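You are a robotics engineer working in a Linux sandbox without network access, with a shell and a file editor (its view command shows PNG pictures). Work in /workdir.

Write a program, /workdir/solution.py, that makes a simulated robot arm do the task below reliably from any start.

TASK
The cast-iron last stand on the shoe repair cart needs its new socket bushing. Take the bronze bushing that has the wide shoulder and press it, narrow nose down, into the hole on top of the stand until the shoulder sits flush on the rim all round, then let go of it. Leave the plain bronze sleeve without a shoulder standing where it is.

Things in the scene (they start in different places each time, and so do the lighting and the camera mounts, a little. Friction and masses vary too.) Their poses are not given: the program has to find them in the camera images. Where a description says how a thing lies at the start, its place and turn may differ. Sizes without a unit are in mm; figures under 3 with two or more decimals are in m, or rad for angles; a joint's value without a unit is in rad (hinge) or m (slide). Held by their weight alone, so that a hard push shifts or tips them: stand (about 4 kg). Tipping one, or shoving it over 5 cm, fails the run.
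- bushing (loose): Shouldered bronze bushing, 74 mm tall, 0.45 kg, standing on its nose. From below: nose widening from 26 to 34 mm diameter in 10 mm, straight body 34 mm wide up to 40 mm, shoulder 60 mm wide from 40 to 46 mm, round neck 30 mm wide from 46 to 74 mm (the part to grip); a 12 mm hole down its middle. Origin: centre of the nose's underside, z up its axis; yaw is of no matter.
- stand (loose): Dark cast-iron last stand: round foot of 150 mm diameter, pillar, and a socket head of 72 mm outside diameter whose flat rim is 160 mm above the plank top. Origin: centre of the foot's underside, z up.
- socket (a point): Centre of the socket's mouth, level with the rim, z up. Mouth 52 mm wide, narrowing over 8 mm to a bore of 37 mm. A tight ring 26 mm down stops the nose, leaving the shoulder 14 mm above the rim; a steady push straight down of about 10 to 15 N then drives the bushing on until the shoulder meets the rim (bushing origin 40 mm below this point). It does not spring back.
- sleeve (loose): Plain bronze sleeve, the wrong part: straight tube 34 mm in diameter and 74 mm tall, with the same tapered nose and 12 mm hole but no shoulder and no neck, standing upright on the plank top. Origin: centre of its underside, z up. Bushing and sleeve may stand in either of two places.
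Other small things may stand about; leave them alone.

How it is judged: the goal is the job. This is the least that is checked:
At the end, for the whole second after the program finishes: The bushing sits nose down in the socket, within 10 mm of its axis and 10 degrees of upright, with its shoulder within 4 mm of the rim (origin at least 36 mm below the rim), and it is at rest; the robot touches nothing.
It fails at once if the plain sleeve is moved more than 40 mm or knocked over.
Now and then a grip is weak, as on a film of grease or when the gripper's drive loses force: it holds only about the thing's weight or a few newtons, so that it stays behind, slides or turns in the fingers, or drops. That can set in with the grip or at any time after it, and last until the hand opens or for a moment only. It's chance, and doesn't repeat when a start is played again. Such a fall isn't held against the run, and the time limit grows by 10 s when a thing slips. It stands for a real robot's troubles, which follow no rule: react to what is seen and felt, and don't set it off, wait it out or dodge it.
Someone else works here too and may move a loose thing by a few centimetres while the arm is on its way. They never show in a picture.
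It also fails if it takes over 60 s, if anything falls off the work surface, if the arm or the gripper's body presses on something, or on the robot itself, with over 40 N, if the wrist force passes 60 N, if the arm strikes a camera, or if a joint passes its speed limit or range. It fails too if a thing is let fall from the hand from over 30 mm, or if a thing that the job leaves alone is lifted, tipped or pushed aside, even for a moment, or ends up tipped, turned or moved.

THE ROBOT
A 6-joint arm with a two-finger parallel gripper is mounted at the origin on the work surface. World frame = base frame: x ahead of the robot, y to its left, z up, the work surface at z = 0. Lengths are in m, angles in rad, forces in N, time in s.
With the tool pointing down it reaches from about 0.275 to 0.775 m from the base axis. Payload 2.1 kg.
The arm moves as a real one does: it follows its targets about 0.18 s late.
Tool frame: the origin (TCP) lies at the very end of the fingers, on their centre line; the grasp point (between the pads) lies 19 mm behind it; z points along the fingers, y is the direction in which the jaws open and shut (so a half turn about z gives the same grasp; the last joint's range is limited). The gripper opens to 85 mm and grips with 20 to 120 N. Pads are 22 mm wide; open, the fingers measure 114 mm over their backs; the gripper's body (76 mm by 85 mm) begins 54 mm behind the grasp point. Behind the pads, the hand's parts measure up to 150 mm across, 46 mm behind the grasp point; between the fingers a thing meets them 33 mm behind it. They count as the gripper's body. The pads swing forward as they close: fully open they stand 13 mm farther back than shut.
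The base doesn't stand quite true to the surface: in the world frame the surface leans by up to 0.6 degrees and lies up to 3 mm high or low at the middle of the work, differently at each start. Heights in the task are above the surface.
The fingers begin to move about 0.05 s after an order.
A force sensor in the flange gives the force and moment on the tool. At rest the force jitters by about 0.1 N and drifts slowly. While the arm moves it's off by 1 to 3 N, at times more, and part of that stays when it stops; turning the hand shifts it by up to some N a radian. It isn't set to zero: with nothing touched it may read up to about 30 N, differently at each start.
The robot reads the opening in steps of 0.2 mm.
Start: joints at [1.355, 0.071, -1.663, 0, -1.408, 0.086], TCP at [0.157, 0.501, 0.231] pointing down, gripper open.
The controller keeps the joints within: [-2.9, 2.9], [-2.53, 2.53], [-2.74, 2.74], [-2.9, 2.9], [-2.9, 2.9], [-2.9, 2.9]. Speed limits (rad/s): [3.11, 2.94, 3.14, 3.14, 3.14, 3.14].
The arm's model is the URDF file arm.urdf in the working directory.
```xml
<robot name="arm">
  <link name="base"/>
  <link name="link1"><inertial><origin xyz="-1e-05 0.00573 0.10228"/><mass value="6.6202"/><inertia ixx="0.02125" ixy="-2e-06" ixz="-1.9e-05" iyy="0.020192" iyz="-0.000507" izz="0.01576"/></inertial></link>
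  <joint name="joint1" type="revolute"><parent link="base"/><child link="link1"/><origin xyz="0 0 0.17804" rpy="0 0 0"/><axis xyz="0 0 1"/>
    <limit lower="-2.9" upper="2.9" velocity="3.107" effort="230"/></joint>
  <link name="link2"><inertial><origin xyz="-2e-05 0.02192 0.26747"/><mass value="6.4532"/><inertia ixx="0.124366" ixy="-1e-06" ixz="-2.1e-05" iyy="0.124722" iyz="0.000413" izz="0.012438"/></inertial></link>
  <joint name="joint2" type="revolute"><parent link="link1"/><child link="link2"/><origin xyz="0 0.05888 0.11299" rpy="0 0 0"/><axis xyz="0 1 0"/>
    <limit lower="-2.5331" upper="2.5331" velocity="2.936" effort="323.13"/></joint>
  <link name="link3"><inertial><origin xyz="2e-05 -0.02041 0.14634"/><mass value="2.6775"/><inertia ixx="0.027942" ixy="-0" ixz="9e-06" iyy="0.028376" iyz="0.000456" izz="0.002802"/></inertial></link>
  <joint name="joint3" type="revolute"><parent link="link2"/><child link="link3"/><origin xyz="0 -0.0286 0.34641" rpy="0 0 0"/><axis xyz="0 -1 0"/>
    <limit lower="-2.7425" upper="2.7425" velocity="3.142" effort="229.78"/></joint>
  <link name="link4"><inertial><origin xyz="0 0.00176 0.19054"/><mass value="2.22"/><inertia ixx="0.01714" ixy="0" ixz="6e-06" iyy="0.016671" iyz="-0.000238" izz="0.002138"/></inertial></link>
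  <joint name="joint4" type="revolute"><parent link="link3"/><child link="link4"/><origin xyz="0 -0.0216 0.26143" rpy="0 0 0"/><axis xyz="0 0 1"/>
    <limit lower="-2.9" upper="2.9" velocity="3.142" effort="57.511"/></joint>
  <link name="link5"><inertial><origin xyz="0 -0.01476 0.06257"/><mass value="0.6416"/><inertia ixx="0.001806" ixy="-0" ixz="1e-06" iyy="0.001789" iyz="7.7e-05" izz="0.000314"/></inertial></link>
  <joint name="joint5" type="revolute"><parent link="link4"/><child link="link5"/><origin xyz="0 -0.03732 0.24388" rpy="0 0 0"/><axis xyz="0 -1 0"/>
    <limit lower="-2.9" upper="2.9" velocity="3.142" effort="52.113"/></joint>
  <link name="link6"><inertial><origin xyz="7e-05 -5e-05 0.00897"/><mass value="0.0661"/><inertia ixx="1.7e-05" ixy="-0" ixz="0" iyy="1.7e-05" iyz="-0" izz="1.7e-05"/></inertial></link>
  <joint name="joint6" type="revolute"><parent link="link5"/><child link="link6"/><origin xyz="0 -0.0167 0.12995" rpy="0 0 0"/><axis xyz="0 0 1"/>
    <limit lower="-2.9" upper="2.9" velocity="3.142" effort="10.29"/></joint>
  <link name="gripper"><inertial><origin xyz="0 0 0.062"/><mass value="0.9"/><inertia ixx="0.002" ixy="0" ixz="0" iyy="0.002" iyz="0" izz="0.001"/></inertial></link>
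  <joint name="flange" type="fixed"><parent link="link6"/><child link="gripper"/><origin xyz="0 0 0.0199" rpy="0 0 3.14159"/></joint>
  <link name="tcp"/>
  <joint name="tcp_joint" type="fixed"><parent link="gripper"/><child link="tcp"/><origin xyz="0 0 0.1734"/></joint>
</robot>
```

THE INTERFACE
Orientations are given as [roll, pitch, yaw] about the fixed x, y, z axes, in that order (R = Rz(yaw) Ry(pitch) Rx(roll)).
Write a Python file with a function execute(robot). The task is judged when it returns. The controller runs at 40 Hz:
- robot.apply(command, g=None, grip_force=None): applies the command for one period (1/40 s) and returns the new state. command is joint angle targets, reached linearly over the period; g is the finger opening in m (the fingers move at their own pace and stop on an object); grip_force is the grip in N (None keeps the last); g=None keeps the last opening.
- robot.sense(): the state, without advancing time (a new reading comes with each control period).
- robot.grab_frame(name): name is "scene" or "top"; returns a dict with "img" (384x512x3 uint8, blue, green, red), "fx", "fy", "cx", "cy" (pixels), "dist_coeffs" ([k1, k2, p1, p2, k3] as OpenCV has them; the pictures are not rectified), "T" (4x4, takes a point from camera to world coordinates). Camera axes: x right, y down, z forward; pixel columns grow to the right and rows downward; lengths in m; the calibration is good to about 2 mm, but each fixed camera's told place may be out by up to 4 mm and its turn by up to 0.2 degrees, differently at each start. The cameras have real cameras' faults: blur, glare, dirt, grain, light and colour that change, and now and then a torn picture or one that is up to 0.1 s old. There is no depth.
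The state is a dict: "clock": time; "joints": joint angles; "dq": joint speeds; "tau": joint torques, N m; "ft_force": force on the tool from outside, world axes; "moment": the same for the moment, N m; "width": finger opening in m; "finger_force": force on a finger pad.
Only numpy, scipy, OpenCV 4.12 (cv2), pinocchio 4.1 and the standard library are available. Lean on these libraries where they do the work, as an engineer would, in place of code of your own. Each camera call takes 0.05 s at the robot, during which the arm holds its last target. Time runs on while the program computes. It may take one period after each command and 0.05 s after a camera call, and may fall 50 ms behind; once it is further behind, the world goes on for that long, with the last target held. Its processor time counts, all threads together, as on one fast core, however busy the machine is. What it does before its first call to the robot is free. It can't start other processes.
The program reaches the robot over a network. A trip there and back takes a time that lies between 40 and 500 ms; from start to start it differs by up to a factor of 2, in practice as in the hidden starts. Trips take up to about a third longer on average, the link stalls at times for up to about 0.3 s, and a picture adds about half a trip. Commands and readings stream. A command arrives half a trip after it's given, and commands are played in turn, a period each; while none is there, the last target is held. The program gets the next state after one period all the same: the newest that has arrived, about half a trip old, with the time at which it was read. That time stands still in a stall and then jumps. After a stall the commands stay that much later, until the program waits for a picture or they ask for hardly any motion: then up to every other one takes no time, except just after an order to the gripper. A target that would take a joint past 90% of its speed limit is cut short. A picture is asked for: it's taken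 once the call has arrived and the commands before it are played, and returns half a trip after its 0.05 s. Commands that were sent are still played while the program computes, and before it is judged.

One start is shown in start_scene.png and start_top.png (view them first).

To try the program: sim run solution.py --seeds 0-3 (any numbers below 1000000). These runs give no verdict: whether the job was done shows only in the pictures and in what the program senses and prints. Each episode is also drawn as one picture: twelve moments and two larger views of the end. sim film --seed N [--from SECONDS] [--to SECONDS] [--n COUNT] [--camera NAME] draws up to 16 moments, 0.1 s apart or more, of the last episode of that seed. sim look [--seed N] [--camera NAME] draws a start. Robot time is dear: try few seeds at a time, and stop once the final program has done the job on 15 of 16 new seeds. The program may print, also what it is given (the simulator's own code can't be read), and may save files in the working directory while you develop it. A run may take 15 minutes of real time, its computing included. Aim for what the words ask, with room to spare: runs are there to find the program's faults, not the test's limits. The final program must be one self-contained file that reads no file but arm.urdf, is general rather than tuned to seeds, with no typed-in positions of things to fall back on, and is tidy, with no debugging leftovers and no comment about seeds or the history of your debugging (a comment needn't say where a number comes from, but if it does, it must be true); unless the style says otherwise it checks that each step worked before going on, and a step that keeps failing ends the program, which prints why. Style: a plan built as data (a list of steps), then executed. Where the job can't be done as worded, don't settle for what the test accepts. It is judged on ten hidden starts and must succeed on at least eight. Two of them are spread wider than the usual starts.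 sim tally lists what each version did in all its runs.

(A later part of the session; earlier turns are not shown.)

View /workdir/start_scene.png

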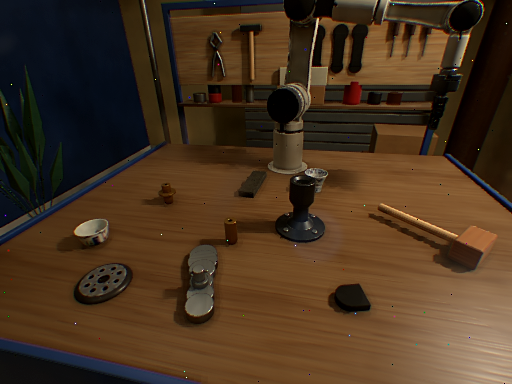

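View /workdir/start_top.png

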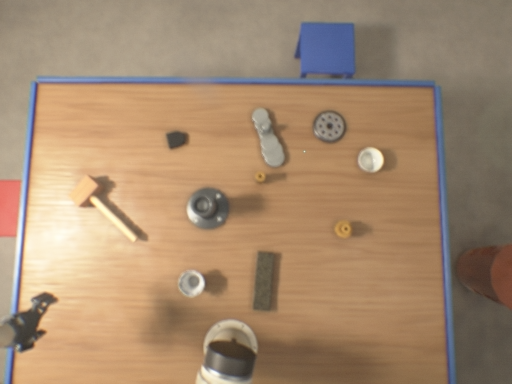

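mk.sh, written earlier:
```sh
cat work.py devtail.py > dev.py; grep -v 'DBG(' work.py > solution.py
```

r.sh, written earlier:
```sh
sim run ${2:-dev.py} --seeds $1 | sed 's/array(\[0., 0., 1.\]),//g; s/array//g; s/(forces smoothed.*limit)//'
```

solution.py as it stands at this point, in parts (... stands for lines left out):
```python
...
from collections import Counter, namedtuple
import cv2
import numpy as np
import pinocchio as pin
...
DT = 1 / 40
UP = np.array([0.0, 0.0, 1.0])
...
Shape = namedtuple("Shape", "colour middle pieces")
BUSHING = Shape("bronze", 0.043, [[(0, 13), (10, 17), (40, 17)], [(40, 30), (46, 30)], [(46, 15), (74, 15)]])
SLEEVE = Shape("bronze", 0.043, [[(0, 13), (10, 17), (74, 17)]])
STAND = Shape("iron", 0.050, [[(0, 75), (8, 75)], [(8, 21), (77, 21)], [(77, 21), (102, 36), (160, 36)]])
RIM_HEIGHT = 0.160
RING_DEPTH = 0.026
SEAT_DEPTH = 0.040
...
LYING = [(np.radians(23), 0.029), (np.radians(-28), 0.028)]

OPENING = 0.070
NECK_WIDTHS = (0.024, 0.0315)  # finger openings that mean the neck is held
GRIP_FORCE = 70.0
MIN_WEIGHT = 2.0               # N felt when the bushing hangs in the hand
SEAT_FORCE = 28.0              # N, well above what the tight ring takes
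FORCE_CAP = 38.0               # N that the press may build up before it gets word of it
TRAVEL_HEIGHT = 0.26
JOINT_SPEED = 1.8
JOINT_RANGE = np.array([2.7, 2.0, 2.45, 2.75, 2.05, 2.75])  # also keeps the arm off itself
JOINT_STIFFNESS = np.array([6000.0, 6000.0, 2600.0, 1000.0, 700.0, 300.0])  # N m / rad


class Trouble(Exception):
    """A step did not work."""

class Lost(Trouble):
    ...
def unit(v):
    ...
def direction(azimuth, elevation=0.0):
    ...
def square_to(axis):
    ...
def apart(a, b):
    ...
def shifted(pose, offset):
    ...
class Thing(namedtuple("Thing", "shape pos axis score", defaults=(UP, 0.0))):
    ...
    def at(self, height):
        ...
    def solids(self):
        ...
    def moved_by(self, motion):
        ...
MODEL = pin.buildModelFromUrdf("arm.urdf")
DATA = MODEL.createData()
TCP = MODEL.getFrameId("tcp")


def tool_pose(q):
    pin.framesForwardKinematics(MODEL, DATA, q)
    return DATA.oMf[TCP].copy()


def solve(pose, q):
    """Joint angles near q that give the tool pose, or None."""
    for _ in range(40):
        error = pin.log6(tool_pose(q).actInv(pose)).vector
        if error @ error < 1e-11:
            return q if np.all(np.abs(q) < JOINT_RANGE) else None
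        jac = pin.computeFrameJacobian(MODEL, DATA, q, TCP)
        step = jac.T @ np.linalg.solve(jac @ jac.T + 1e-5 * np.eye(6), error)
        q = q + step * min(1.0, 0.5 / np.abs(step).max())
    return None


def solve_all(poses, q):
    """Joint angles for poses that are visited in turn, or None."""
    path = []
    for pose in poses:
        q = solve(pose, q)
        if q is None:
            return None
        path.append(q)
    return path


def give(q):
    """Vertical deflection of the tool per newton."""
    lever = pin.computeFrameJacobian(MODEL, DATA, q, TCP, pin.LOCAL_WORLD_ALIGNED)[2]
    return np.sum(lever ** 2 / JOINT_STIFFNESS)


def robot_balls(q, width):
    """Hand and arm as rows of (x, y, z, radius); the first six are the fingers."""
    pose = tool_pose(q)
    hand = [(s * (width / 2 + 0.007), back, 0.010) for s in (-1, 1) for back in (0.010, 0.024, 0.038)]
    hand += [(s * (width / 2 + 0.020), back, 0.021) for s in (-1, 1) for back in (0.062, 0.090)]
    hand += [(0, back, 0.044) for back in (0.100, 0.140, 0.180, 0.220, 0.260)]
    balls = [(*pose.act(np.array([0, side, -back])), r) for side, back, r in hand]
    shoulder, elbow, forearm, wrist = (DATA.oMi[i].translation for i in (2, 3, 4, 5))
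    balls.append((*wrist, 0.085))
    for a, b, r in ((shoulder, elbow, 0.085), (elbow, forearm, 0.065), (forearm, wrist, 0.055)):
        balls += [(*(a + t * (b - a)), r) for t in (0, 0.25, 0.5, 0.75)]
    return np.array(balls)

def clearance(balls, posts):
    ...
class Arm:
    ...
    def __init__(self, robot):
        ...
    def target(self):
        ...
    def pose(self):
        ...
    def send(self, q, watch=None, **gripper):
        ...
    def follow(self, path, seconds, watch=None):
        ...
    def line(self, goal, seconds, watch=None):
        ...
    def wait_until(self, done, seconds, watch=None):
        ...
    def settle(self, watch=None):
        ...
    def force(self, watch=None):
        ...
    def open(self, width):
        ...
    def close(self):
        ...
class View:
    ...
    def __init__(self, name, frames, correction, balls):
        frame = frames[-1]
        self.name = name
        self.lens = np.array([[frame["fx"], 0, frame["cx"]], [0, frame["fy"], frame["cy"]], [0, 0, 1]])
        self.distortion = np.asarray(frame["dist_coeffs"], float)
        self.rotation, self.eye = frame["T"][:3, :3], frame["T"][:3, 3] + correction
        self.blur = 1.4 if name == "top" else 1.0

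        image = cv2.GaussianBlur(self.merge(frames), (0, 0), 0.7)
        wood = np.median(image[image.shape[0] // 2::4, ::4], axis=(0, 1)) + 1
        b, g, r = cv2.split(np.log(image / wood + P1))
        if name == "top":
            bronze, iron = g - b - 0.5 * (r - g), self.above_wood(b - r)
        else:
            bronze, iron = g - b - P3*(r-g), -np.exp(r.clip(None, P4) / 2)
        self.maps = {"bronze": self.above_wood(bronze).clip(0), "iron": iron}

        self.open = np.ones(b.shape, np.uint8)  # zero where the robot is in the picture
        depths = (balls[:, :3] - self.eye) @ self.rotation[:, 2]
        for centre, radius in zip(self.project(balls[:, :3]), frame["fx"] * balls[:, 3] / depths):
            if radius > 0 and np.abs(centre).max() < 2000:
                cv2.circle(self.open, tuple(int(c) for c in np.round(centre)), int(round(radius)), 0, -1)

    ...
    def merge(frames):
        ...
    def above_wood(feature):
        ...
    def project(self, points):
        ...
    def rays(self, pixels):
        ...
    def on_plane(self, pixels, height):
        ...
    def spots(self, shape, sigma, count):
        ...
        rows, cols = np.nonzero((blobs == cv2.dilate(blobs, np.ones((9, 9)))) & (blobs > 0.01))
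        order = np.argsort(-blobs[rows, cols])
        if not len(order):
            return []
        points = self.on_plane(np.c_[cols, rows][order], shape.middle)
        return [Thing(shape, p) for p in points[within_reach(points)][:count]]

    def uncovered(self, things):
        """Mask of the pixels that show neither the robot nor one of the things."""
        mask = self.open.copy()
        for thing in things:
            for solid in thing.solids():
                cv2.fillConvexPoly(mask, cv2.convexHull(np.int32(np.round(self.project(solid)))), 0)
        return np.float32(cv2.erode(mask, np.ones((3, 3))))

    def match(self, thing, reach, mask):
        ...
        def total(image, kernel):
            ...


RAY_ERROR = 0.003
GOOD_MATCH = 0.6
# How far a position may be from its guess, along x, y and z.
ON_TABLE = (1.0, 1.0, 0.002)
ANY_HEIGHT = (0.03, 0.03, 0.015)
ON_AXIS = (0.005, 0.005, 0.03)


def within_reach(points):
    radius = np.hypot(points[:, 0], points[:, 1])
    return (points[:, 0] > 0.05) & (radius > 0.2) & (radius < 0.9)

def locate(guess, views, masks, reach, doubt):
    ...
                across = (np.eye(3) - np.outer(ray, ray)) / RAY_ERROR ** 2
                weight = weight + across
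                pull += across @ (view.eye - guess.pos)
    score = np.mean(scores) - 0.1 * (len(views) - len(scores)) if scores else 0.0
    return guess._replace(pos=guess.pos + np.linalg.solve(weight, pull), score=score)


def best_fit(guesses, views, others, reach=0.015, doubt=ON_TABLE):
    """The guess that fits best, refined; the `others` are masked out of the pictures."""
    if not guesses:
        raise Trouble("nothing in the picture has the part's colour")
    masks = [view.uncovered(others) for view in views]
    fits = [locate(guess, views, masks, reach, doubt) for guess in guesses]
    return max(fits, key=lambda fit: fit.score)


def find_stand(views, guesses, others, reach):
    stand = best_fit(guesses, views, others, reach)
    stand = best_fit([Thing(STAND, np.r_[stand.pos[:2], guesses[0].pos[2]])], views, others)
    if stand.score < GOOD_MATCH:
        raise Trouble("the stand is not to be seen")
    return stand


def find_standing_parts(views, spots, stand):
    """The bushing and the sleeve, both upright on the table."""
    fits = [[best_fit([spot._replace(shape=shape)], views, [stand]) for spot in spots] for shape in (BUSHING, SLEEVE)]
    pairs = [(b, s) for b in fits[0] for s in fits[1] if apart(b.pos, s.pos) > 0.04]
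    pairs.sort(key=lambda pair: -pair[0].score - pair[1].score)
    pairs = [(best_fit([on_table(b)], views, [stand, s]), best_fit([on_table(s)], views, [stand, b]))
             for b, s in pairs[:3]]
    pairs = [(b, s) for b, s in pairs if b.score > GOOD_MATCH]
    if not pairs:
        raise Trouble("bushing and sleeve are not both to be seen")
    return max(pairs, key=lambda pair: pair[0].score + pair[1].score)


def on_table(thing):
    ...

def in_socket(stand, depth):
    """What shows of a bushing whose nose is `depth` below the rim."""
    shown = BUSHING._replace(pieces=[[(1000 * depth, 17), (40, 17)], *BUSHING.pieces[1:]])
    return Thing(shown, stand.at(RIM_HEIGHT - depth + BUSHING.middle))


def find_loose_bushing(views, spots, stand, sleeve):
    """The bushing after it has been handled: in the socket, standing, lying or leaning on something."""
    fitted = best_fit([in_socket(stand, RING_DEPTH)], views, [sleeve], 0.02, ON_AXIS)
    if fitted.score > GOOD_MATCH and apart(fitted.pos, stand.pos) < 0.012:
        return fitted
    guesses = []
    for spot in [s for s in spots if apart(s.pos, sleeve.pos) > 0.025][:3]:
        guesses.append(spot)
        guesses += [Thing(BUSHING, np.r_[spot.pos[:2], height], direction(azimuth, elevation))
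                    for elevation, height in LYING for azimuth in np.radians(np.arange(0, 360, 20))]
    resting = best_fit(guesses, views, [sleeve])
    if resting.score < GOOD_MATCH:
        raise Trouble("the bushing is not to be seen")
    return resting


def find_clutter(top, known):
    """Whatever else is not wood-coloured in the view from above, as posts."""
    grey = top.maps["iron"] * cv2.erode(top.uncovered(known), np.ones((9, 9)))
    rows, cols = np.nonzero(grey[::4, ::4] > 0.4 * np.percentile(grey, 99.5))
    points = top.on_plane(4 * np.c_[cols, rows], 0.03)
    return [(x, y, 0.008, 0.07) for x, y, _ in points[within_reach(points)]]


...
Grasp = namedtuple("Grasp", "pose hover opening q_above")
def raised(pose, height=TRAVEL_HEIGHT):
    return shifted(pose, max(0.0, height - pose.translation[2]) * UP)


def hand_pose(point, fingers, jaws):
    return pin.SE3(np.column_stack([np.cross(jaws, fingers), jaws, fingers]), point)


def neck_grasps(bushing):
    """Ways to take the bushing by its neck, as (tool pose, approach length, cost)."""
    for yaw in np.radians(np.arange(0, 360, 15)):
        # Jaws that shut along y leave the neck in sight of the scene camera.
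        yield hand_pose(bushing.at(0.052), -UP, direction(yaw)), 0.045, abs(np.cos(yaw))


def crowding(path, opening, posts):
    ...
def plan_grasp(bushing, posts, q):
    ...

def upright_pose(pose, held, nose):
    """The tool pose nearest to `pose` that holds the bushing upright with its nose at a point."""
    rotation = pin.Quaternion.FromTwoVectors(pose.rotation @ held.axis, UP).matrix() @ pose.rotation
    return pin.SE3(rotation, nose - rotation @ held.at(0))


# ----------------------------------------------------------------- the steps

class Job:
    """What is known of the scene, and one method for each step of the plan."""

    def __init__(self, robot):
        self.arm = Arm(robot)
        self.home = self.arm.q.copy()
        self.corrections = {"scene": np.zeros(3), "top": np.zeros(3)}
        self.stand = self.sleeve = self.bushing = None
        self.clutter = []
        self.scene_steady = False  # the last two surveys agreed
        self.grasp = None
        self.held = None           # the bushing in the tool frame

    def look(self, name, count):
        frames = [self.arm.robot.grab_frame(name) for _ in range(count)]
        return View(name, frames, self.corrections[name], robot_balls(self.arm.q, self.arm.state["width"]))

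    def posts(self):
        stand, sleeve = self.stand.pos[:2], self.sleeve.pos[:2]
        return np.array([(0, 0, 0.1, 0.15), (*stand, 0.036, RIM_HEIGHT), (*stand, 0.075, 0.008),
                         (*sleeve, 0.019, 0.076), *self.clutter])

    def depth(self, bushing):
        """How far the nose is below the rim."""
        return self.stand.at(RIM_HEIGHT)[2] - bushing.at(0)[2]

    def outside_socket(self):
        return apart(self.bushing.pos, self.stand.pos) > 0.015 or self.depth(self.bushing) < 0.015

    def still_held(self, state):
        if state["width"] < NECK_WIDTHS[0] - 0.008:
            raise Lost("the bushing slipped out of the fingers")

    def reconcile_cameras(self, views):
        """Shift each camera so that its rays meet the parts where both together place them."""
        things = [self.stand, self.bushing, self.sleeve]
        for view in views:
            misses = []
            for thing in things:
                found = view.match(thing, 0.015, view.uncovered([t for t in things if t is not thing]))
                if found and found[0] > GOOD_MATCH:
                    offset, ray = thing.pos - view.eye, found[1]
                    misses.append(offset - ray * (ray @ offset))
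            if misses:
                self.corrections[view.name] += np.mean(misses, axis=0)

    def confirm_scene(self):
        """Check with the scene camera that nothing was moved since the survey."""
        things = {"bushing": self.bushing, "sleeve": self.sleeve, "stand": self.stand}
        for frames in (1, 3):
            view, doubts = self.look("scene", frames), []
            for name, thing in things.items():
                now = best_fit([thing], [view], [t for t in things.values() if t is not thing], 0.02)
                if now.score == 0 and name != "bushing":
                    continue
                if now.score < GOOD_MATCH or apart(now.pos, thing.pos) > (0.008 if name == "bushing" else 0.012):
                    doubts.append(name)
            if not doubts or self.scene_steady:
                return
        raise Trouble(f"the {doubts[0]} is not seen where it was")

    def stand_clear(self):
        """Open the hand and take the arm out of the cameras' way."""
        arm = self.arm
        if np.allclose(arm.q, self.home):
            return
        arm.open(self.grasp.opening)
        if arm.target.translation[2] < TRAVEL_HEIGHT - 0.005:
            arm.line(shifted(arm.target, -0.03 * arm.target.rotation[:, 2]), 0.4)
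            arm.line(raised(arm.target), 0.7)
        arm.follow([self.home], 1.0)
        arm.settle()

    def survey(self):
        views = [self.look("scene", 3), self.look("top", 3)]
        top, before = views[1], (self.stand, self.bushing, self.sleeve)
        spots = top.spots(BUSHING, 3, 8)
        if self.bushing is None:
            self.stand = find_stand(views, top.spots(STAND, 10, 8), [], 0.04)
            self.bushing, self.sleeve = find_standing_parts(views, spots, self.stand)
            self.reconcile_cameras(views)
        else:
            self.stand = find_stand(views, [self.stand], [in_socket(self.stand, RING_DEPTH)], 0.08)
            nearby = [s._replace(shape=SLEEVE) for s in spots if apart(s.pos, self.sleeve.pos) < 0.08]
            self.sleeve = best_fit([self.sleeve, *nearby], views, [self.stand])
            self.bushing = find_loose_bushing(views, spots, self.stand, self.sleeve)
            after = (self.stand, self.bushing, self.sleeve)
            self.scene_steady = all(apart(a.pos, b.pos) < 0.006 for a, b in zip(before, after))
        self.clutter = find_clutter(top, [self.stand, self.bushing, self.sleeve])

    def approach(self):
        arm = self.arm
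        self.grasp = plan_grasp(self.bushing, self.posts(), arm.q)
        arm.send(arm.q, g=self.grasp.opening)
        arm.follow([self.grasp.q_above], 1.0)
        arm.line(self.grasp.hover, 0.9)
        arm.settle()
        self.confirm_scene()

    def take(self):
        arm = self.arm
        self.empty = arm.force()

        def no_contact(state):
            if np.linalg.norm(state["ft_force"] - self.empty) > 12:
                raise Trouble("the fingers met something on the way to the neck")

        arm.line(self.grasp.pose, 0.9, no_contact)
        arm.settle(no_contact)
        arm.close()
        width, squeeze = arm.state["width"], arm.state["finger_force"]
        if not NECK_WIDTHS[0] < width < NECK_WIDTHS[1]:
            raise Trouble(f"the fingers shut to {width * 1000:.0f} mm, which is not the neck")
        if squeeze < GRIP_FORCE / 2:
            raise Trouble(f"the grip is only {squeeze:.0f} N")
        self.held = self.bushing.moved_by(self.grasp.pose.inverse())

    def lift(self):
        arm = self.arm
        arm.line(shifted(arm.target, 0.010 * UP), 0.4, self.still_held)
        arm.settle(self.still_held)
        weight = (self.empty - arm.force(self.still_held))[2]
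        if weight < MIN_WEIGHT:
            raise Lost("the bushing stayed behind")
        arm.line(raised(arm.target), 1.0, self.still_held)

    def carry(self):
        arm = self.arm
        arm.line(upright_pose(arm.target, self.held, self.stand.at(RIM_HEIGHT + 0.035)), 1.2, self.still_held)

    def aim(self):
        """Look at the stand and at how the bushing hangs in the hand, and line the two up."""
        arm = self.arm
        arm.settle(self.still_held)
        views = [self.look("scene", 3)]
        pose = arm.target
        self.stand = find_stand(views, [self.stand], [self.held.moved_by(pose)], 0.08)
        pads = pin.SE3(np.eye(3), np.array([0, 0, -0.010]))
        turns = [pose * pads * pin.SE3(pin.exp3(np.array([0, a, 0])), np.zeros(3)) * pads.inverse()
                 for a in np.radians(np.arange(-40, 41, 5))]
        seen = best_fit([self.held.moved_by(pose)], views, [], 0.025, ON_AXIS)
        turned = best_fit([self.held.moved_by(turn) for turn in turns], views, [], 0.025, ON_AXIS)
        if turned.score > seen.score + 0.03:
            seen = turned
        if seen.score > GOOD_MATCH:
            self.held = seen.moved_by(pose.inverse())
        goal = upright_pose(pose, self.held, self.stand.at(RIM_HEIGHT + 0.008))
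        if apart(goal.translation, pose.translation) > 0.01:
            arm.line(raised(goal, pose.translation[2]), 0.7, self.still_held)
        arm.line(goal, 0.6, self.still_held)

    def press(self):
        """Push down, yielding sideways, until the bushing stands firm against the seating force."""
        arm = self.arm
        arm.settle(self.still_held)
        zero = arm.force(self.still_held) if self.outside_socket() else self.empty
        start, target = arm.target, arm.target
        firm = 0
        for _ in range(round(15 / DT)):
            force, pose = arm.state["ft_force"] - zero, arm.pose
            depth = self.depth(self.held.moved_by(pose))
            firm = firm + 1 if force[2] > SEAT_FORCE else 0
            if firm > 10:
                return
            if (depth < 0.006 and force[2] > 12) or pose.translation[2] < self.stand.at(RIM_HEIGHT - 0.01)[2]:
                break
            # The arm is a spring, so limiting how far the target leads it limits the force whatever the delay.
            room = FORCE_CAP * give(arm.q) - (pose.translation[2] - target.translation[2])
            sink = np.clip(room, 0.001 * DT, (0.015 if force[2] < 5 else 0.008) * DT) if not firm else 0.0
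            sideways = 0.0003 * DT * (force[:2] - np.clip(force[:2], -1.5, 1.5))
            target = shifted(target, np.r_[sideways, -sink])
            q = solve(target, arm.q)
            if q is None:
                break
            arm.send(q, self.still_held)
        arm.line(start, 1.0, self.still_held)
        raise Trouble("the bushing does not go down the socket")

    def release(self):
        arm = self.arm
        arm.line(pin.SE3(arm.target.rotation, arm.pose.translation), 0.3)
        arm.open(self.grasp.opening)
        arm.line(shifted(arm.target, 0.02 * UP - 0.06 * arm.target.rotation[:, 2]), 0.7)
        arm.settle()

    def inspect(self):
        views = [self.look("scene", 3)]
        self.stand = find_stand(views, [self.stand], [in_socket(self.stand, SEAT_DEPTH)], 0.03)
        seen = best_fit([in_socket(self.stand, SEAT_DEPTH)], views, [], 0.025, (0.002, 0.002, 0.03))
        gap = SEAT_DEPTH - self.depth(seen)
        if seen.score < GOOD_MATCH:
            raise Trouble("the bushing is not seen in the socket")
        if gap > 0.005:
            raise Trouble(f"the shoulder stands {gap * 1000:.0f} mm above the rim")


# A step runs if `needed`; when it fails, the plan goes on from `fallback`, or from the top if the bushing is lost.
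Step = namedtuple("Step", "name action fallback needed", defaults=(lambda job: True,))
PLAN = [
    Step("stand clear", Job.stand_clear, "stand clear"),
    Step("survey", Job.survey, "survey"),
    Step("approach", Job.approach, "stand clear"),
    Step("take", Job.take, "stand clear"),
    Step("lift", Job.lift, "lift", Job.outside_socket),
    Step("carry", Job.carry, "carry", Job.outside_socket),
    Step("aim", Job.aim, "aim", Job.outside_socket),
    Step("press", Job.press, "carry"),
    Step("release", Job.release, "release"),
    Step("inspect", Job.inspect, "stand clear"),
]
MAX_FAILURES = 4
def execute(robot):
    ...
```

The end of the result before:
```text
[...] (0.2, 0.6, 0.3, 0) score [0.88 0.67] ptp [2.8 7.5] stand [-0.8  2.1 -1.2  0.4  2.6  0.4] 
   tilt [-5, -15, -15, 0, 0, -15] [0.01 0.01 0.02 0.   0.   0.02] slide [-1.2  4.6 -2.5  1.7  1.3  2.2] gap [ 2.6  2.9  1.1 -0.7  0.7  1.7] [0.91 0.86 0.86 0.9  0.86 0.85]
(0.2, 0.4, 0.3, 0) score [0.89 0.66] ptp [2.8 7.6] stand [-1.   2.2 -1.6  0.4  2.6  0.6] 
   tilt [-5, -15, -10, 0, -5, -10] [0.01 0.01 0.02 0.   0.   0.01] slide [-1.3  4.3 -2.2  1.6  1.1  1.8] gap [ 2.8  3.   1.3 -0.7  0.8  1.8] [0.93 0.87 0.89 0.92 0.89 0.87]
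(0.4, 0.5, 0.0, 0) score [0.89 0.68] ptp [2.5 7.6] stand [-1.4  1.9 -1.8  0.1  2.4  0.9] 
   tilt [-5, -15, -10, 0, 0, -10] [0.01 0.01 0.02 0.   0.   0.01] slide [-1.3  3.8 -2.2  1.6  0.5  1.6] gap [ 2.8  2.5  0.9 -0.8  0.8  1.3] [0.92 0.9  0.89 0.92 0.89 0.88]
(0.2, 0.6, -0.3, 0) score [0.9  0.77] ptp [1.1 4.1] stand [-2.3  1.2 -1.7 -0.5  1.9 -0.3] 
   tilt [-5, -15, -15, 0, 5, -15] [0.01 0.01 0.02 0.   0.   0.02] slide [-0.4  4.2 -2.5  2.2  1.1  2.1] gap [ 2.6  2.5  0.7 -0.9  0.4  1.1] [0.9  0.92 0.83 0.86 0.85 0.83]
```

```bash
cd /workdir; python3 - <<'E'
s=open('work.py').read()
def rep(a,b):
    global s
    assert s.count(a)==1,(a,s.count(a)); s=s.replace(a,b)
def span(a,b,new):
    global s
    i=s.index(a); j=s.index(b,i); s=s[:i]+new+s[j:]
rep("+ P1","+ 0.2"); rep("- P3*(r-g)","+ 0.3 * (r - g)"); rep("None, P4","None, 0"); rep("P2 *","0.5 *")
span("    def uncovered","    def match",'''    def uncovered(self, others, sought=None):
        """Mask without the robot and the others, or those of their pieces that could hide or pass for `sought`."""
        mask = self.open.copy()
        for other in others:
            for solid in other.solids():
                if (sought is None or other.shape.colour == sought.shape.colour
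                        or (solid.mean(0) - sought.pos) @ (sought.pos - self.eye) < 0):
                    cv2.fillConvexPoly(mask, cv2.convexHull(np.int32(np.round(self.project(solid)))), 0)
        return np.float32(cv2.erode(mask, np.ones((3, 3))))

''')
span("def best_fit","def find_standing_parts",'''def best_of(fits):
    return max(fits, key=lambda fit: fit.score)


def best_fit(guesses, views, others, reach=0.015, doubt=ON_TABLE):
    """Of several guesses at about one place, the one that fits best, refined."""
    masks = [view.uncovered(others, guesses[0]) for view in views]
    return best_of(locate(guess, views, masks, reach, doubt) for guess in guesses)


def find_stand(views, guesses, others, reach):
    if guesses:
        rough = best_of(best_fit([guess], views, others, reach) for guess in guesses)
        stand = best_fit([Thing(STAND, np.r_[rough.pos[:2], guesses[0].pos[2]])], views, others)
        if stand.score > GOOD_MATCH:
            return stand
    raise Trouble("the stand is not to be seen")


''')
span("def find_loose_bushing","def find_clutter",'''def find_in_socket(views, stand, sleeve):
    return best_fit([in_socket(stand, depth) for depth in (RING_DEPTH, SEAT_DEPTH)], views, [sleeve], 0.02, ON_AXIS)


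def fit_fallen(views, spot, others):
    """The pose of a bushing that lies, or leans on something, near a spot."""
    guesses = [Thing(BUSHING, np.r_[spot.pos[:2], height], direction(azimuth, elevation))
               for elevation, height in LYING for azimuth in np.radians(np.arange(0, 360, 10))]
    lying = best_fit(guesses, views, others)
    azimuth = np.arctan2(lying.axis[1], lying.axis[0])
    guesses = [lying._replace(axis=direction(azimuth + turn, elevation))
               for turn in np.radians([-15, 0, 15, 165, 180, 195]) for elevation in np.radians(np.arange(-40, 71, 10))]
    leaning = best_fit(guesses, views, others, doubt=ANY_HEIGHT)
    DBG("fallen", lying.pos, lying.axis, lying.score, leaning.pos, leaning.axis, leaning.score)
    return leaning if leaning.score > lying.score + 0.02 or leaning.pos[2] > lying.pos[2] + 0.004 else lying


def find_loose_bushing(views, spots, stand, sleeve):
    """The bushing wherever it may have got to: in the socket, standing or fallen."""
    others = [stand, sleeve]
    fits = [find_in_socket(views, stand, sleeve)]
    standing = [best_fit([spot], views, others, 0.025) for spot in spots if apart(spot.pos, sleeve.pos) > 0.025]
    if standing:
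        upright = best_of(standing)
        fallen = fit_fallen(views, upright, others)
        DBG("loose", fits[0].score, [round(s.score, 2) for s in standing])
        fits.append(fallen if fallen.score > upright.score + 0.01 else upright)
    if best_of(fits).score < GOOD_MATCH:
        raise Trouble("the bushing is not to be seen")
    return best_of(fits)


''')
rep("ON_AXIS = (0.005, 0.005, 0.03)","IN_HAND = (0.004, 0.004, 0.03)\nON_AXIS = (0.002, 0.002, 0.03)")
s=s.replace("views, [], 0.025, ON_AXIS)","views, [self.sleeve], 0.025, IN_HAND)")
span("def solve(","def give",'''def solve(pose, q):
    """Joint angles near q that give the tool pose, or None."""
    for _ in range(25):
        error = pin.log6(tool_pose(q).actInv(pose)).vector
        if error @ error < 1e-11:
            return q if np.all(np.abs(q) < JOINT_RANGE) else None
        jac = pin.computeFrameJacobian(MODEL, DATA, q, TCP)
        step = jac.T @ np.linalg.solve(jac @ jac.T + 1e-5 * np.eye(6), error)
        q = q + step * min(1.0, 0.5 / np.abs(step).max())
    return None


def solve_all(poses, q):
    """Joint angles for poses that are visited in turn, clear of the wrist's singularity, or None."""
    path = []
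    for pose in poses:
        q = solve(pose, q)
        if q is None or abs(q[4]) < 0.2 or (path and np.abs(q - path[-1]).max() > 0.9):
            return None
        path.append(q)
    return path


def postures(poses):
    """The ways, elbow up, in which the arm can go through the poses."""
    x, y, _ = poses[0].translation - 0.3 * poses[0].rotation[:, 2]
    tilted = poses[0].rotation[2, 2] > -0.95
    for roll, bend in [(0, -1.3), (1.3, -1.3), (-1.3, -1.3), (0, 0.8)] if tilted else [(0, -1.3)]:
        seed = np.array([np.arctan2(y, x), 0.3, -1.6, roll, bend, 0])
        turn = tool_pose(seed).rotation.T @ poses[0].rotation
        seed[5] = np.arctan2(turn[1, 0] - turn[0, 1], turn[0, 0] + turn[1, 1])
        path = solve_all(poses, seed)
        if path is not None and np.all(np.abs(path) < JOINT_RANGE - 0.1):
            yield path


''')
span("def neck_grasps","# ----------------------------------------------------------------- the steps",'''def upright_pose(rotation, held, nose):
    """The tool pose, turned least from `rotation`, that holds the bushing upright with its nose at a point."""
    rotation = pin.Quaternion.FromTwoVectors(rotation @ held.axis, UP).matrix() @ rotation
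    return pin.SE3(rotation, nose - rotation @ held.at(0))


def neck_grasps(bushing):
    """Ways to take the bushing by its neck, as (tool pose, approach length, cost)."""
    if bushing.axis[2] > 0.99:
        for yaw in np.radians(np.arange(0, 360, 15)):
            # Jaws that shut along y leave the neck in sight of the scene camera.
            yield hand_pose(bushing.at(0.052), -UP, direction(yaw)), 0.045, abs(np.cos(yaw))
        return
    azimuth = np.arctan2(bushing.axis[1], bushing.axis[0])
    for tilt in np.radians([-20, 0, 20, 30, 40, 50]):
        fingers = -direction(azimuth, np.pi / 2 - tilt)
        skew = np.arccos(np.clip(-fingers @ bushing.axis, -1, 1))  # the hand's tilt once the bushing is upright
        point = bushing.at(0.066) + 0.010 * fingers
        too_low = 0.005 + 0.011 * abs(np.sin(tilt)) - point[2]  # for the corner of the pads
        point = point - fingers * max(0.0, too_low) / np.cos(tilt)
        if skew < np.radians(100):
            for side in (-1, 1):
                yield hand_pose(point, fingers, direction(azimuth + side * np.pi / 2)), 0.06, skew + tilt ** 2


def crowding(path, opening, posts):
    """A cost that grows as the robot nears a post or the table; infinite if it would touch."""
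    gap = 0.03
    for q in path:
        balls = robot_balls(q, opening)
        gap = min(gap, clearance(balls, posts), np.min(balls[6:, 2] - balls[6:, 3]))
    return 4 * (1 - gap / 0.03) ** 2 if gap > 0 else np.inf


def plan_delivery(held, stand, posts, q):
    """Joint angles above the stand from which a bushing held at a slant can be pressed in, or None."""
    options, rotation = [], tool_pose(q).rotation
    for yaw in np.radians(np.arange(0, 360, 20)):
        seat = upright_pose(pin.exp3(yaw * UP) @ rotation, held, stand.at(RIM_HEIGHT - SEAT_DEPTH))
        for path in postures([raised(seat, TURNING_HEIGHT), seat]):
            options.append((np.abs(path[0] - q).max() + 0.5 / abs(np.sin(path[1][4])), path))
    for _, path in sorted(options, key=lambda option: option[0]):
        swing = np.linspace(q, path[0], 12)
        load = np.array([(*held.moved_by(tool_pose(p)).pos, 0.055) for p in swing])
        if (np.isfinite(crowding([*swing, path[1]], 0.03, posts))
                and clearance(load, posts) > 0 and load[:, 2].min() > 0.13):
            return path[0]
    return None


def plan_grasp(bushing, stand, posts, q):
    options = []
    for pose, length, cost in neck_grasps(bushing):
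        hover = shifted(pose, -length * pose.rotation[:, 2])
        for path in postures([raised(hover), hover, pose]):
            for opening, extra in ((OPENING, 0.0), (0.050, 0.7)):
                total = cost + extra + 0.2 * np.abs(path[0] - q)[3:].max() + crowding(path[1:], opening, posts)
                if np.isfinite(total):
                    options.append((total, Grasp(pose, hover, opening, path[0])))
            break
    for _, grasp in sorted(options, key=lambda option: option[0]):
        if np.isinf(crowding(np.linspace(q, grasp.q_above, 12), grasp.opening, posts)):
            continue
        held = bushing.moved_by(grasp.pose.inverse())
        if not slanted(held) or plan_delivery(held, stand, posts, grasp.q_above) is not None:
            return grasp
    raise Trouble("there is no free way to the bushing's neck")


def slanted(held):
    return held.axis[2] > -0.99


''')
rep("TRAVEL_HEIGHT = 0.26\n","TRAVEL_HEIGHT = 0.26\nTURNING_HEIGHT = 0.29\n")
rep("plan_grasp(self.bushing, self.posts(), arm.q)","plan_grasp(self.bushing, self.stand, self.posts(), arm.q)\n        DBG('grasp', self.grasp.pose.translation, self.grasp.pose.rotation[:, 2], self.grasp.pose.rotation[:, 1], self.grasp.opening, self.grasp.q_above)")
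span("    def carry","    def aim",'''    def carry(self):
        arm = self.arm
        if self.held.moved_by(arm.target).axis[2] < 0.99:
            q = plan_delivery(self.held, self.stand, self.posts(), arm.q)
            DBG("deliver", q)
            if q is None:
                raise Trouble("there is no way to turn the bushing upright over the stand")
            arm.follow([q], 2.0, self.still_held)
        goal = upright_pose(arm.target.rotation, self.held, self.stand.at(RIM_HEIGHT + 0.035))
        arm.line(goal, 0.5 + 2 * apart(goal.translation, arm.target.translation), self.still_held)

''')
rep("upright_pose(pose, self.held,","upright_pose(pose.rotation, self.held,")
rep("seen.score + 0.03","seen.score + 0.04")
span("    def reconcile_cameras","    def survey",'''    def each_thing(self):
        """(name, thing, the other things) for bushing, sleeve and stand."""
        things = {"bushing": self.bushing, "sleeve": self.sleeve, "stand": self.stand}
        return [(name, thing, [t for t in things.values() if t is not thing]) for name, thing in things.items()]

    def reconcile_cameras(self, views):
        """Shift each camera so that its rays meet the parts where both together place them."""
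        for view in views:
            misses = []
            for _, thing, others in self.each_thing():
                found = view.match(thing, 0.015, view.uncovered(others, thing))
                if found and found[0] > GOOD_MATCH:
                    offset, ray = thing.pos - view.eye, found[1]
                    misses.append(offset - ray * (ray @ offset))
            if misses:
                self.corrections[view.name] = np.mean(misses, axis=0)
                view.eye = view.eye + self.corrections[view.name]

    def confirm_scene(self):
        """Check with the scene camera that nothing was moved since the survey."""
        for frames in (1, 3):
            view, doubts = self.look("scene", frames), []
            for name, thing, others in self.each_thing():
                then, now = (best_fit([thing], [v], others, 0.02) for v in (self.surveyed, view))
                DBG("confirm", name, then.score, now.score, now.pos - then.pos)
                if then.score < GOOD_MATCH or now.score == 0:  # hidden: only another survey can tell
                    if name == "bushing" and not self.resurveyed:
                        doubts.append(name)
                elif now.score < 0.7 * then.score or apart(now.pos, then.pos) > (0.007 if name == "bushing" else 0.01):
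                    doubts.append(name)
            if not doubts or self.scene_steady:
                return
        raise Trouble(f"the {doubts[0]} is not seen where it was")

    def stand_clear(self):
        """Open the hand and swing the arm to the nearer side, out of the cameras' way."""
        arm = self.arm
        arm.open(self.grasp.opening)
        if arm.target.translation[2] < TRAVEL_HEIGHT - 0.005:
            arm.line(shifted(arm.target, -0.03 * arm.target.rotation[:, 2]), 0.4)
            arm.line(raised(arm.target), 0.7)
        aside = np.r_[np.copysign(1.25, arm.target.translation[1]), self.home[1:]]
        if np.isinf(crowding(np.linspace(arm.q, aside, 12), self.grasp.opening, self.posts() + (0, 0, 0.01, 0.04))):
            arm.line(shifted(arm.target, 0.08 * UP), 0.6)
        arm.follow([aside], 0.8)
        arm.settle()
        self.grasp = None

''')
rep('''Step("stand clear", Job.stand_clear, "stand clear"),''','''Step("stand clear", Job.stand_clear, "stand clear", Job.in_the_way),''')
rep('''    def outside_socket(self):''','''    def in_the_way(self):
        return self.grasp is not None

    def outside_socket(self):''')
rep('''        self.scene_steady = False ''','''        self.surveyed = None       # the scene camera's view at the last survey
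        self.resurveyed = False
        self.scene_steady = False ''')
rep('''            self.scene_steady = all(''','''            self.resurveyed = True
            self.scene_steady = all(''')
rep('''        self.clutter = find_clutter(''','''        self.surveyed = views[0]
        self.clutter = find_clutter(''')
rep('''self.sleeve = best_fit([self.sleeve, *nearby], views, [self.stand])''','''self.sleeve = best_of(best_fit([guess], views, [self.stand]) for guess in [self.sleeve, *nearby])''')
rep('''best_fit([in_socket(self.stand, SEAT_DEPTH)], views, [], 0.025, (0.002, 0.002, 0.03))''','find_in_socket(views, self.stand, self.sleeve)')
rep('''            if firm > 10:
''','''            if firm > 10 and depth > RING_DEPTH - 0.006:
''')
rep('''            if (depth < 0.006 and force[2] > 12) or pose.translation[2] < self.stand.at(RIM_HEIGHT - 0.01)[2]:
''','''            blocked = firm > 10 or (depth < 0.006 and force[2] > 12)
            if blocked or pose.translation[2] < self.stand.at(RIM_HEIGHT - 0.01)[2]:
''')
open('work.py','w').write(s)
E
cat > inject.py <<'E'

_ap=_P.apply
def _apply(s,q,**k):
    if not hasattr(s,'n'):
        s.n=0; s.at=int(_L['fr'][0][2]['T'][0,3]*1e7)%75+60
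    if _tag[0] in('lift','carry','aim') or s.n>=s.at: s.n+=1
    if s.n==s.at: k['g']=0.036; print('INJECT drop at',tool_pose(s.r.sense()['joints']).translation)
    if s.n==s.at+8: k['g']=0.0
    return _ap(s,q,**k)
_P.apply=_apply
E
echo 'cat dev.py inject.py > drop.py' >> mk.sh; sh mk.sh; mkdir -p data/old; mv data/r*.pkl data/old; sh r.sh 12-15 drop.py | grep -v "confirm s"
```

```text
seed 12: ran (45.88 s, 1.54 s of it while the program computed)
  peaks : {'wrist_N': 37.74, 'joint_speed': 0.56}
  printed:
    1.6 survey (([0.4237, 0.2392, 0.0492]),  0.9352755033796025) (([ 0.5942, -0.2381,  0.0428]),  0.9667892539960631) (([ 0.4849, -0.1883,  0.0426]),  0.970750410690786) {'scene': ([-0.0008,  0.0008,  0.0011]), 'top': ([ 0.0007, -0.0008,  0.    ])}
    1.6 grasp [ 0.5942 -0.2381  0.0518] [-0. -0. -1.] [-0. -1.  0.] 0.07 [-0.3102  0.3971 -1.2276  0.     -1.5169 -0.3102]
    5.1 confirm bushing 0.9575 0.9556 [-0.0003 -0.0002  0.    ]
    7.8 weight 2.9559
    8.4 s, lift: the bushing slipped out of the fingers
    14.0 fallen [ 0.5892 -0.2383  0.0319] [-0.7972 -0.4603  0.3907] 0.9311 [ 0.5931 -0.2343  0.0446] [-0.2962 -0.171   0.9397] 0.9583
    14.0 loose 0.2016 [0.97, 0.41, 0.3, 0.33, 0.3, 0.29, 0.32]
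    14.0 survey (([0.4234, 0.2396, 0.0491]),  0.9383279900805277) (([ 0.5935, -0.2342,  0.0432]),  0.9728469719144719) (([ 0.4848, -0.1886,  0.043 ]),  0.97281914745011) {'scene': ([-0.0008,  0.0008,  0.0011]), 'top': ([ 0.0007, -0.0008,  0.    ])}
    14.0 grasp [ 0.5935 -0.2342  0.0522] [-0. -0. -1.] [-0. -1.  0.] 0.07 [-0.3047  0.3907 -1.2357  0.     -1.5152 -0.3047]
    16.6 confirm bushing 0.965 0.9602 [ 0.0001 -0.0002 -0.    ]
    19.3 weight 5.3877
    INJECT drop at [ 0.5949 -0.2345  0.2005]
    20.8 s, carry: the bushing slipped out of the fingers
    25.4 fallen [ 0.5968 -0.2933  0.0289] [-0.     -0.9205  0.3907] 0.8154 [ 0.5968 -0.2935  0.0284] [-0.     -0.9397  0.342 ] 0.8138
    25.4 loose 0.1996 [0.67, 0.43, 0.28, 0.27, 0.31, 0.28, 0.26]
    25.4 survey (([0.4234, 0.2396, 0.0491]),  0.9345691302842132) (([ 0.5968, -0.2933,  0.0289]), ([-0.    , -0.9205,  0.3907]), 0.8153606387163816) (([ 0.4848, -0.1884,  0.043 ]),  0.9698789543710671) {'scene': ([-0.0008,  0.0008,  0.0011]), 'top': ([ 0.0007, -0.0008,  0.    ])}
    25.4 grasp [ 0.5968 -0.311   0.0285] [ 0.      0.342  -0.9397] [-1. -0.  0.] 0.07 [-0.5797  0.7507 -0.7501  0.3002 -1.8262  1.0403]
    28.1 confirm bushing 0.773 0.8395 [-0.0001 -0.0005  0.    ]
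    30.9 weight 5.643
    31.9 deliver [ 0.9822  0.2257 -1.6451 -0.6476 -1.7842  2.2339]
    35.7 aim [0.4252 0.2383 0.0491] 0.9166 [0.0001 0.0008 0.0005] 0.9145 [-0.0298  0.0819  0.9962] 0.927
    41.9 seated 0.0419 [-10.8128   1.2196  41.0492] [-0.0035 -0.0006 -0.0555]
    44.5 inspect -0.0005 0.8938 [-0.0001 -0.0004  0.1125] [0.4237 0.2385 0.0491]
    The bushing is seated and released.
    data/r11610071_1455.pkl
seed 13: ran (47.18 s, 1.6 s of it while the program computed)
  peaks : {'wrist_N': 40.9, 'joint_speed': 0.56}; upsets: ['bushing was moved 32 mm at 4.0 s']
  printed:
    2.1 survey (([0.5997, 0.0545, 0.0508]),  0.9066503714384424) (([ 0.5769, -0.2427,  0.0435]),  0.9453037197643046) (([ 0.4517, -0.1648,  0.0431]),  0.9480784536779899) {'scene': ([ 0.0008,  0.0002, -0.0011]), 'top': ([-0.0007, -0.0002, -0.0002])}
    2.1 grasp [ 0.5769 -0.2427  0.0525] [-0. -0. -1.] [-0. -1.  0.] 0.07 [-0.3257  0.3535 -1.2822  0.     -1.5059 -0.3257]
    5.6 confirm bushing 0.9209 0.9077 [-0.0176 -0.0263  0.    ]
    6.6 confirm bushing 0.9209 0.9136 [-0.0175 -0.0264  0.    ]
    6.6 s, approach: the bushing is not seen where it was
    12.3 fallen [ 0.5605 -0.2706  0.0301] [ 0.7647  0.4415 -0.4695] 0.8849 [ 0.5587 -0.2705  0.0432] [-0.2962 -0.171   0.9397] 0.9451
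    12.3 loose 0.3077 [0.95, 0.21, 0.34, 0.49, 0.21, 0.34, 0.33]
    12.3 survey (([0.5996, 0.0543, 0.0513]),  0.909874609566957) (([ 0.5592, -0.2703,  0.0429]),  0.9472431692948566) (([ 0.4519, -0.1649,  0.0429]),  0.9496489547356162) {'scene': ([ 0.0008,  0.0002, -0.0011]), 'top': ([-0.0007, -0.0002, -0.0002])}
    12.3 grasp [ 0.5592 -0.2703  0.0519] [-0. -0. -1.] [-0. -1.  0.] 0.07 [-0.3771  0.3393 -1.2997 -0.     -1.5026 -0.3771]
    15.2 confirm bushing 0.9245 0.9282 [-0.0004 -0.0002  0.    ]
    18.1 weight 5.1592
    INJECT drop at [ 0.5607 -0.2707  0.2202]
    19.8 s, carry: the bushing slipped out of the fingers
    26.5 fallen [ 0.5583 -0.2658  0.03  ] [ 0.7647  0.4415 -0.4695] 0.9031 [ 0.556  -0.2658  0.0421] [-0.2962 -0.171   0.9397] 0.9374
    26.5 loose 0.3028 [0.94, 0.17, 0.39, 0.27, 0.33, 0.33, 0.41]
    26.5 survey (([0.5995, 0.0543, 0.0516]),  0.9096214852670713) (([ 0.5567, -0.2653,  0.0427]),  0.9439093916514483) (([ 0.4514, -0.1645,  0.0428]),  0.9545372276172477) {'scene': ([ 0.0008,  0.0002, -0.0011]), 'top': ([-0.0007, -0.0002, -0.0002])}
    26.5 grasp [ 0.5567 -0.2653  0.0517] [-0. -0. -1.] [-0. -1.  0.] 0.07 [-0.3712  0.3261 -1.3159 -0.     -1.4996 -0.3712]
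    29.3 confirm bushing 0.9195 0.9093 [-0.0006 -0.0006  0.    ]
    32.1 weight 5.1142
    36.0 aim [0.6    0.0526 0.0516] 0.8376 [-0.      0.0003 -0.0008] 0.8637 [-0.342   0.      0.9397] 0.8955
    42.7 seated 0.0419 [-5.2263  0.0827 40.0098] [-0.0004  0.     -0.0557]
    45.7 inspect -0.0021 0.8694 [-0.      0.0001  0.1109] [0.5986 0.0525 0.0516]
    The bushing is seated and released.
    data/r11865995_1369.pkl
seed 14: ran (36.4 s, 1.02 s of it while the program computed)
  peaks : {'wrist_N': 42.97, 'joint_speed': 0.56}
  printed:
    1.6 survey (([0.6393, 0.1953, 0.0495]),  0.8849232421587151) (([ 0.6285, -0.0937,  0.0424]),  0.9362382312821131) (([ 0.5243, -0.3498,  0.0424]),  0.9008769606966379) {'scene': ([-0.0006,  0.0005,  0.0014]), 'top': ([ 0.0007, -0.0004, -0.0001])}
    1.6 grasp [ 0.6285 -0.0937  0.0514] [-0. -0. -1.] [-0. -1.  0.] 0.07 [-0.0766  0.3826 -1.2459  0.     -1.5131 -0.0766]
    4.7 confirm bushing 0.8857 0.7871 [-0.0044  0.0005  0.    ]
    5.4 confirm bushing 0.8857 0.8395 [-0.0011  0.0003  0.    ]
    8.1 weight 4.2373
    INJECT drop at [ 0.6297 -0.0938  0.2509]
    9.8 s, carry: the bushing slipped out of the fingers
    15.5 fallen [ 0.6241 -0.0855  0.0318] [-0.865  -0.3148  0.3907] 0.8925 [ 0.6278 -0.083   0.0445] [-0.3407 -0.0298  0.9397] 0.9219
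    15.5 loose 0.0997 [0.93, 0.4, 0.39, 0.33, 0.26, 0.27, 0.34]
    15.5 survey (([0.6397, 0.1962, 0.0497]),  0.8836988748467999) (([ 0.6288, -0.0831,  0.0429]),  0.9326175447933758) (([ 0.5245, -0.3497,  0.0424]),  0.9377650210583528) {'scene': ([-0.0006,  0.0005,  0.0014]), 'top': ([ 0.0007, -0.0004, -0.0001])}
    15.5 grasp [ 0.6288 -0.0831  0.0519] [-0. -0. -1.] [-0. -1.  0.] 0.07 [-0.0598  0.379  -1.2505  0.     -1.5122 -0.0598]
    18.6 confirm bushing 0.8666 0.8283 [-0.0042  0.0003  0.    ]
    19.4 confirm bushing 0.8666 0.8491 [-0.0007 -0.0005  0.    ]
    22.1 weight 4.203
    25.6 aim [0.64   0.1942 0.0497] 0.8298 [-0.0001 -0.0004  0.0021] 0.8722 [-0.1736 -0.      0.9848] 0.8727
    32.3 seated 0.0439 [-8.159  -2.5654 41.4535] [-0.0004 -0.0012 -0.0583]
    35.0 inspect -0.0009 0.8198 [-0.0001 -0.0007  0.1121] [0.6387 0.1943 0.0497]
    The bushing is seated and released.
    data/r11751098_1103.pkl
seed 15: ran (27.44 s, 0.85 s of it while the program computed)
  peaks : {'wrist_N': 50.88, 'joint_speed': 0.57}
  printed:
    1.4 survey (([0.5035, 0.1221, 0.0497]),  0.9263661833243919) (([ 0.4619, -0.1384,  0.0411]),  0.9526109552401567) (([ 0.5382, -0.3322,  0.0411]),  0.94527003817656) {'scene': ([-0.0015,  0.0007,  0.0029]), 'top': ([ 0.0014, -0.0004, -0.0002])}
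    1.4 grasp [ 0.4619 -0.1384  0.0501] [-0. -0. -1.] [-0. -1.  0.] 0.07 [-0.1969 -0.0647 -1.7415  0.     -1.4648 -0.1969]
    4.8 confirm bushing 0.9184 0.8678 [-0.0017 -0.0017  0.    ]
    7.6 weight 4.6292
    INJECT drop at [ 0.4802 -0.0278  0.255 ]
    10.3 s, aim: the bushing slipped out of the fingers
    15.8 fallen [0.0508 0.6783 0.028 ] [-0.302  -0.8297 -0.4695] 0.5779 [0.0519 0.6911 0.0273] [0.3214 0.883  0.342 ] 0.6567
    15.8 loose 0.9315 [0.3, 0.31, 0.42, 0.15, 0.3, 0.24, 0.41]
    15.8 survey (([0.5025, 0.1222, 0.0504]),  0.9075459061736519) (([0.5025, 0.1216, 0.1727]),  0.93154000536446) (([ 0.5383, -0.3321,  0.0407]),  0.9557901648450902) {'scene': ([-0.0015,  0.0007,  0.0029]), 'top': ([ 0.0014, -0.0004, -0.0002])}
    15.8 grasp [0.5025 0.1216 0.1817] [-0. -0. -1.] [-0. -1.  0.] 0.07 [ 0.3253  0.0363 -1.6415  0.     -1.4638  0.3253]
    18.2 confirm bushing 0.8982 0.9037 [ 0.0003 -0.0003 -0.    ]
    23.6 seated 0.0422 [-13.4749  -6.1341  47.7383] [-0.0015 -0.0007 -0.0165]
    26.1 inspect -0.0021 0.8716 [0.     0.0001 0.1109] [0.4998 0.1204 0.0504]
    The bushing is seated and released.
    data/r11596936_863.pkl
seed 12 drawn, picture: /workdir/pics/film_23_12.png
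seed 13 drawn, picture: /workdir/pics/film_23_13.png
seed 14 drawn, picture: /workdir/pics/film_23_14.png
seed 15 drawn, picture: /workdir/pics/film_23_15.png
4 run
```

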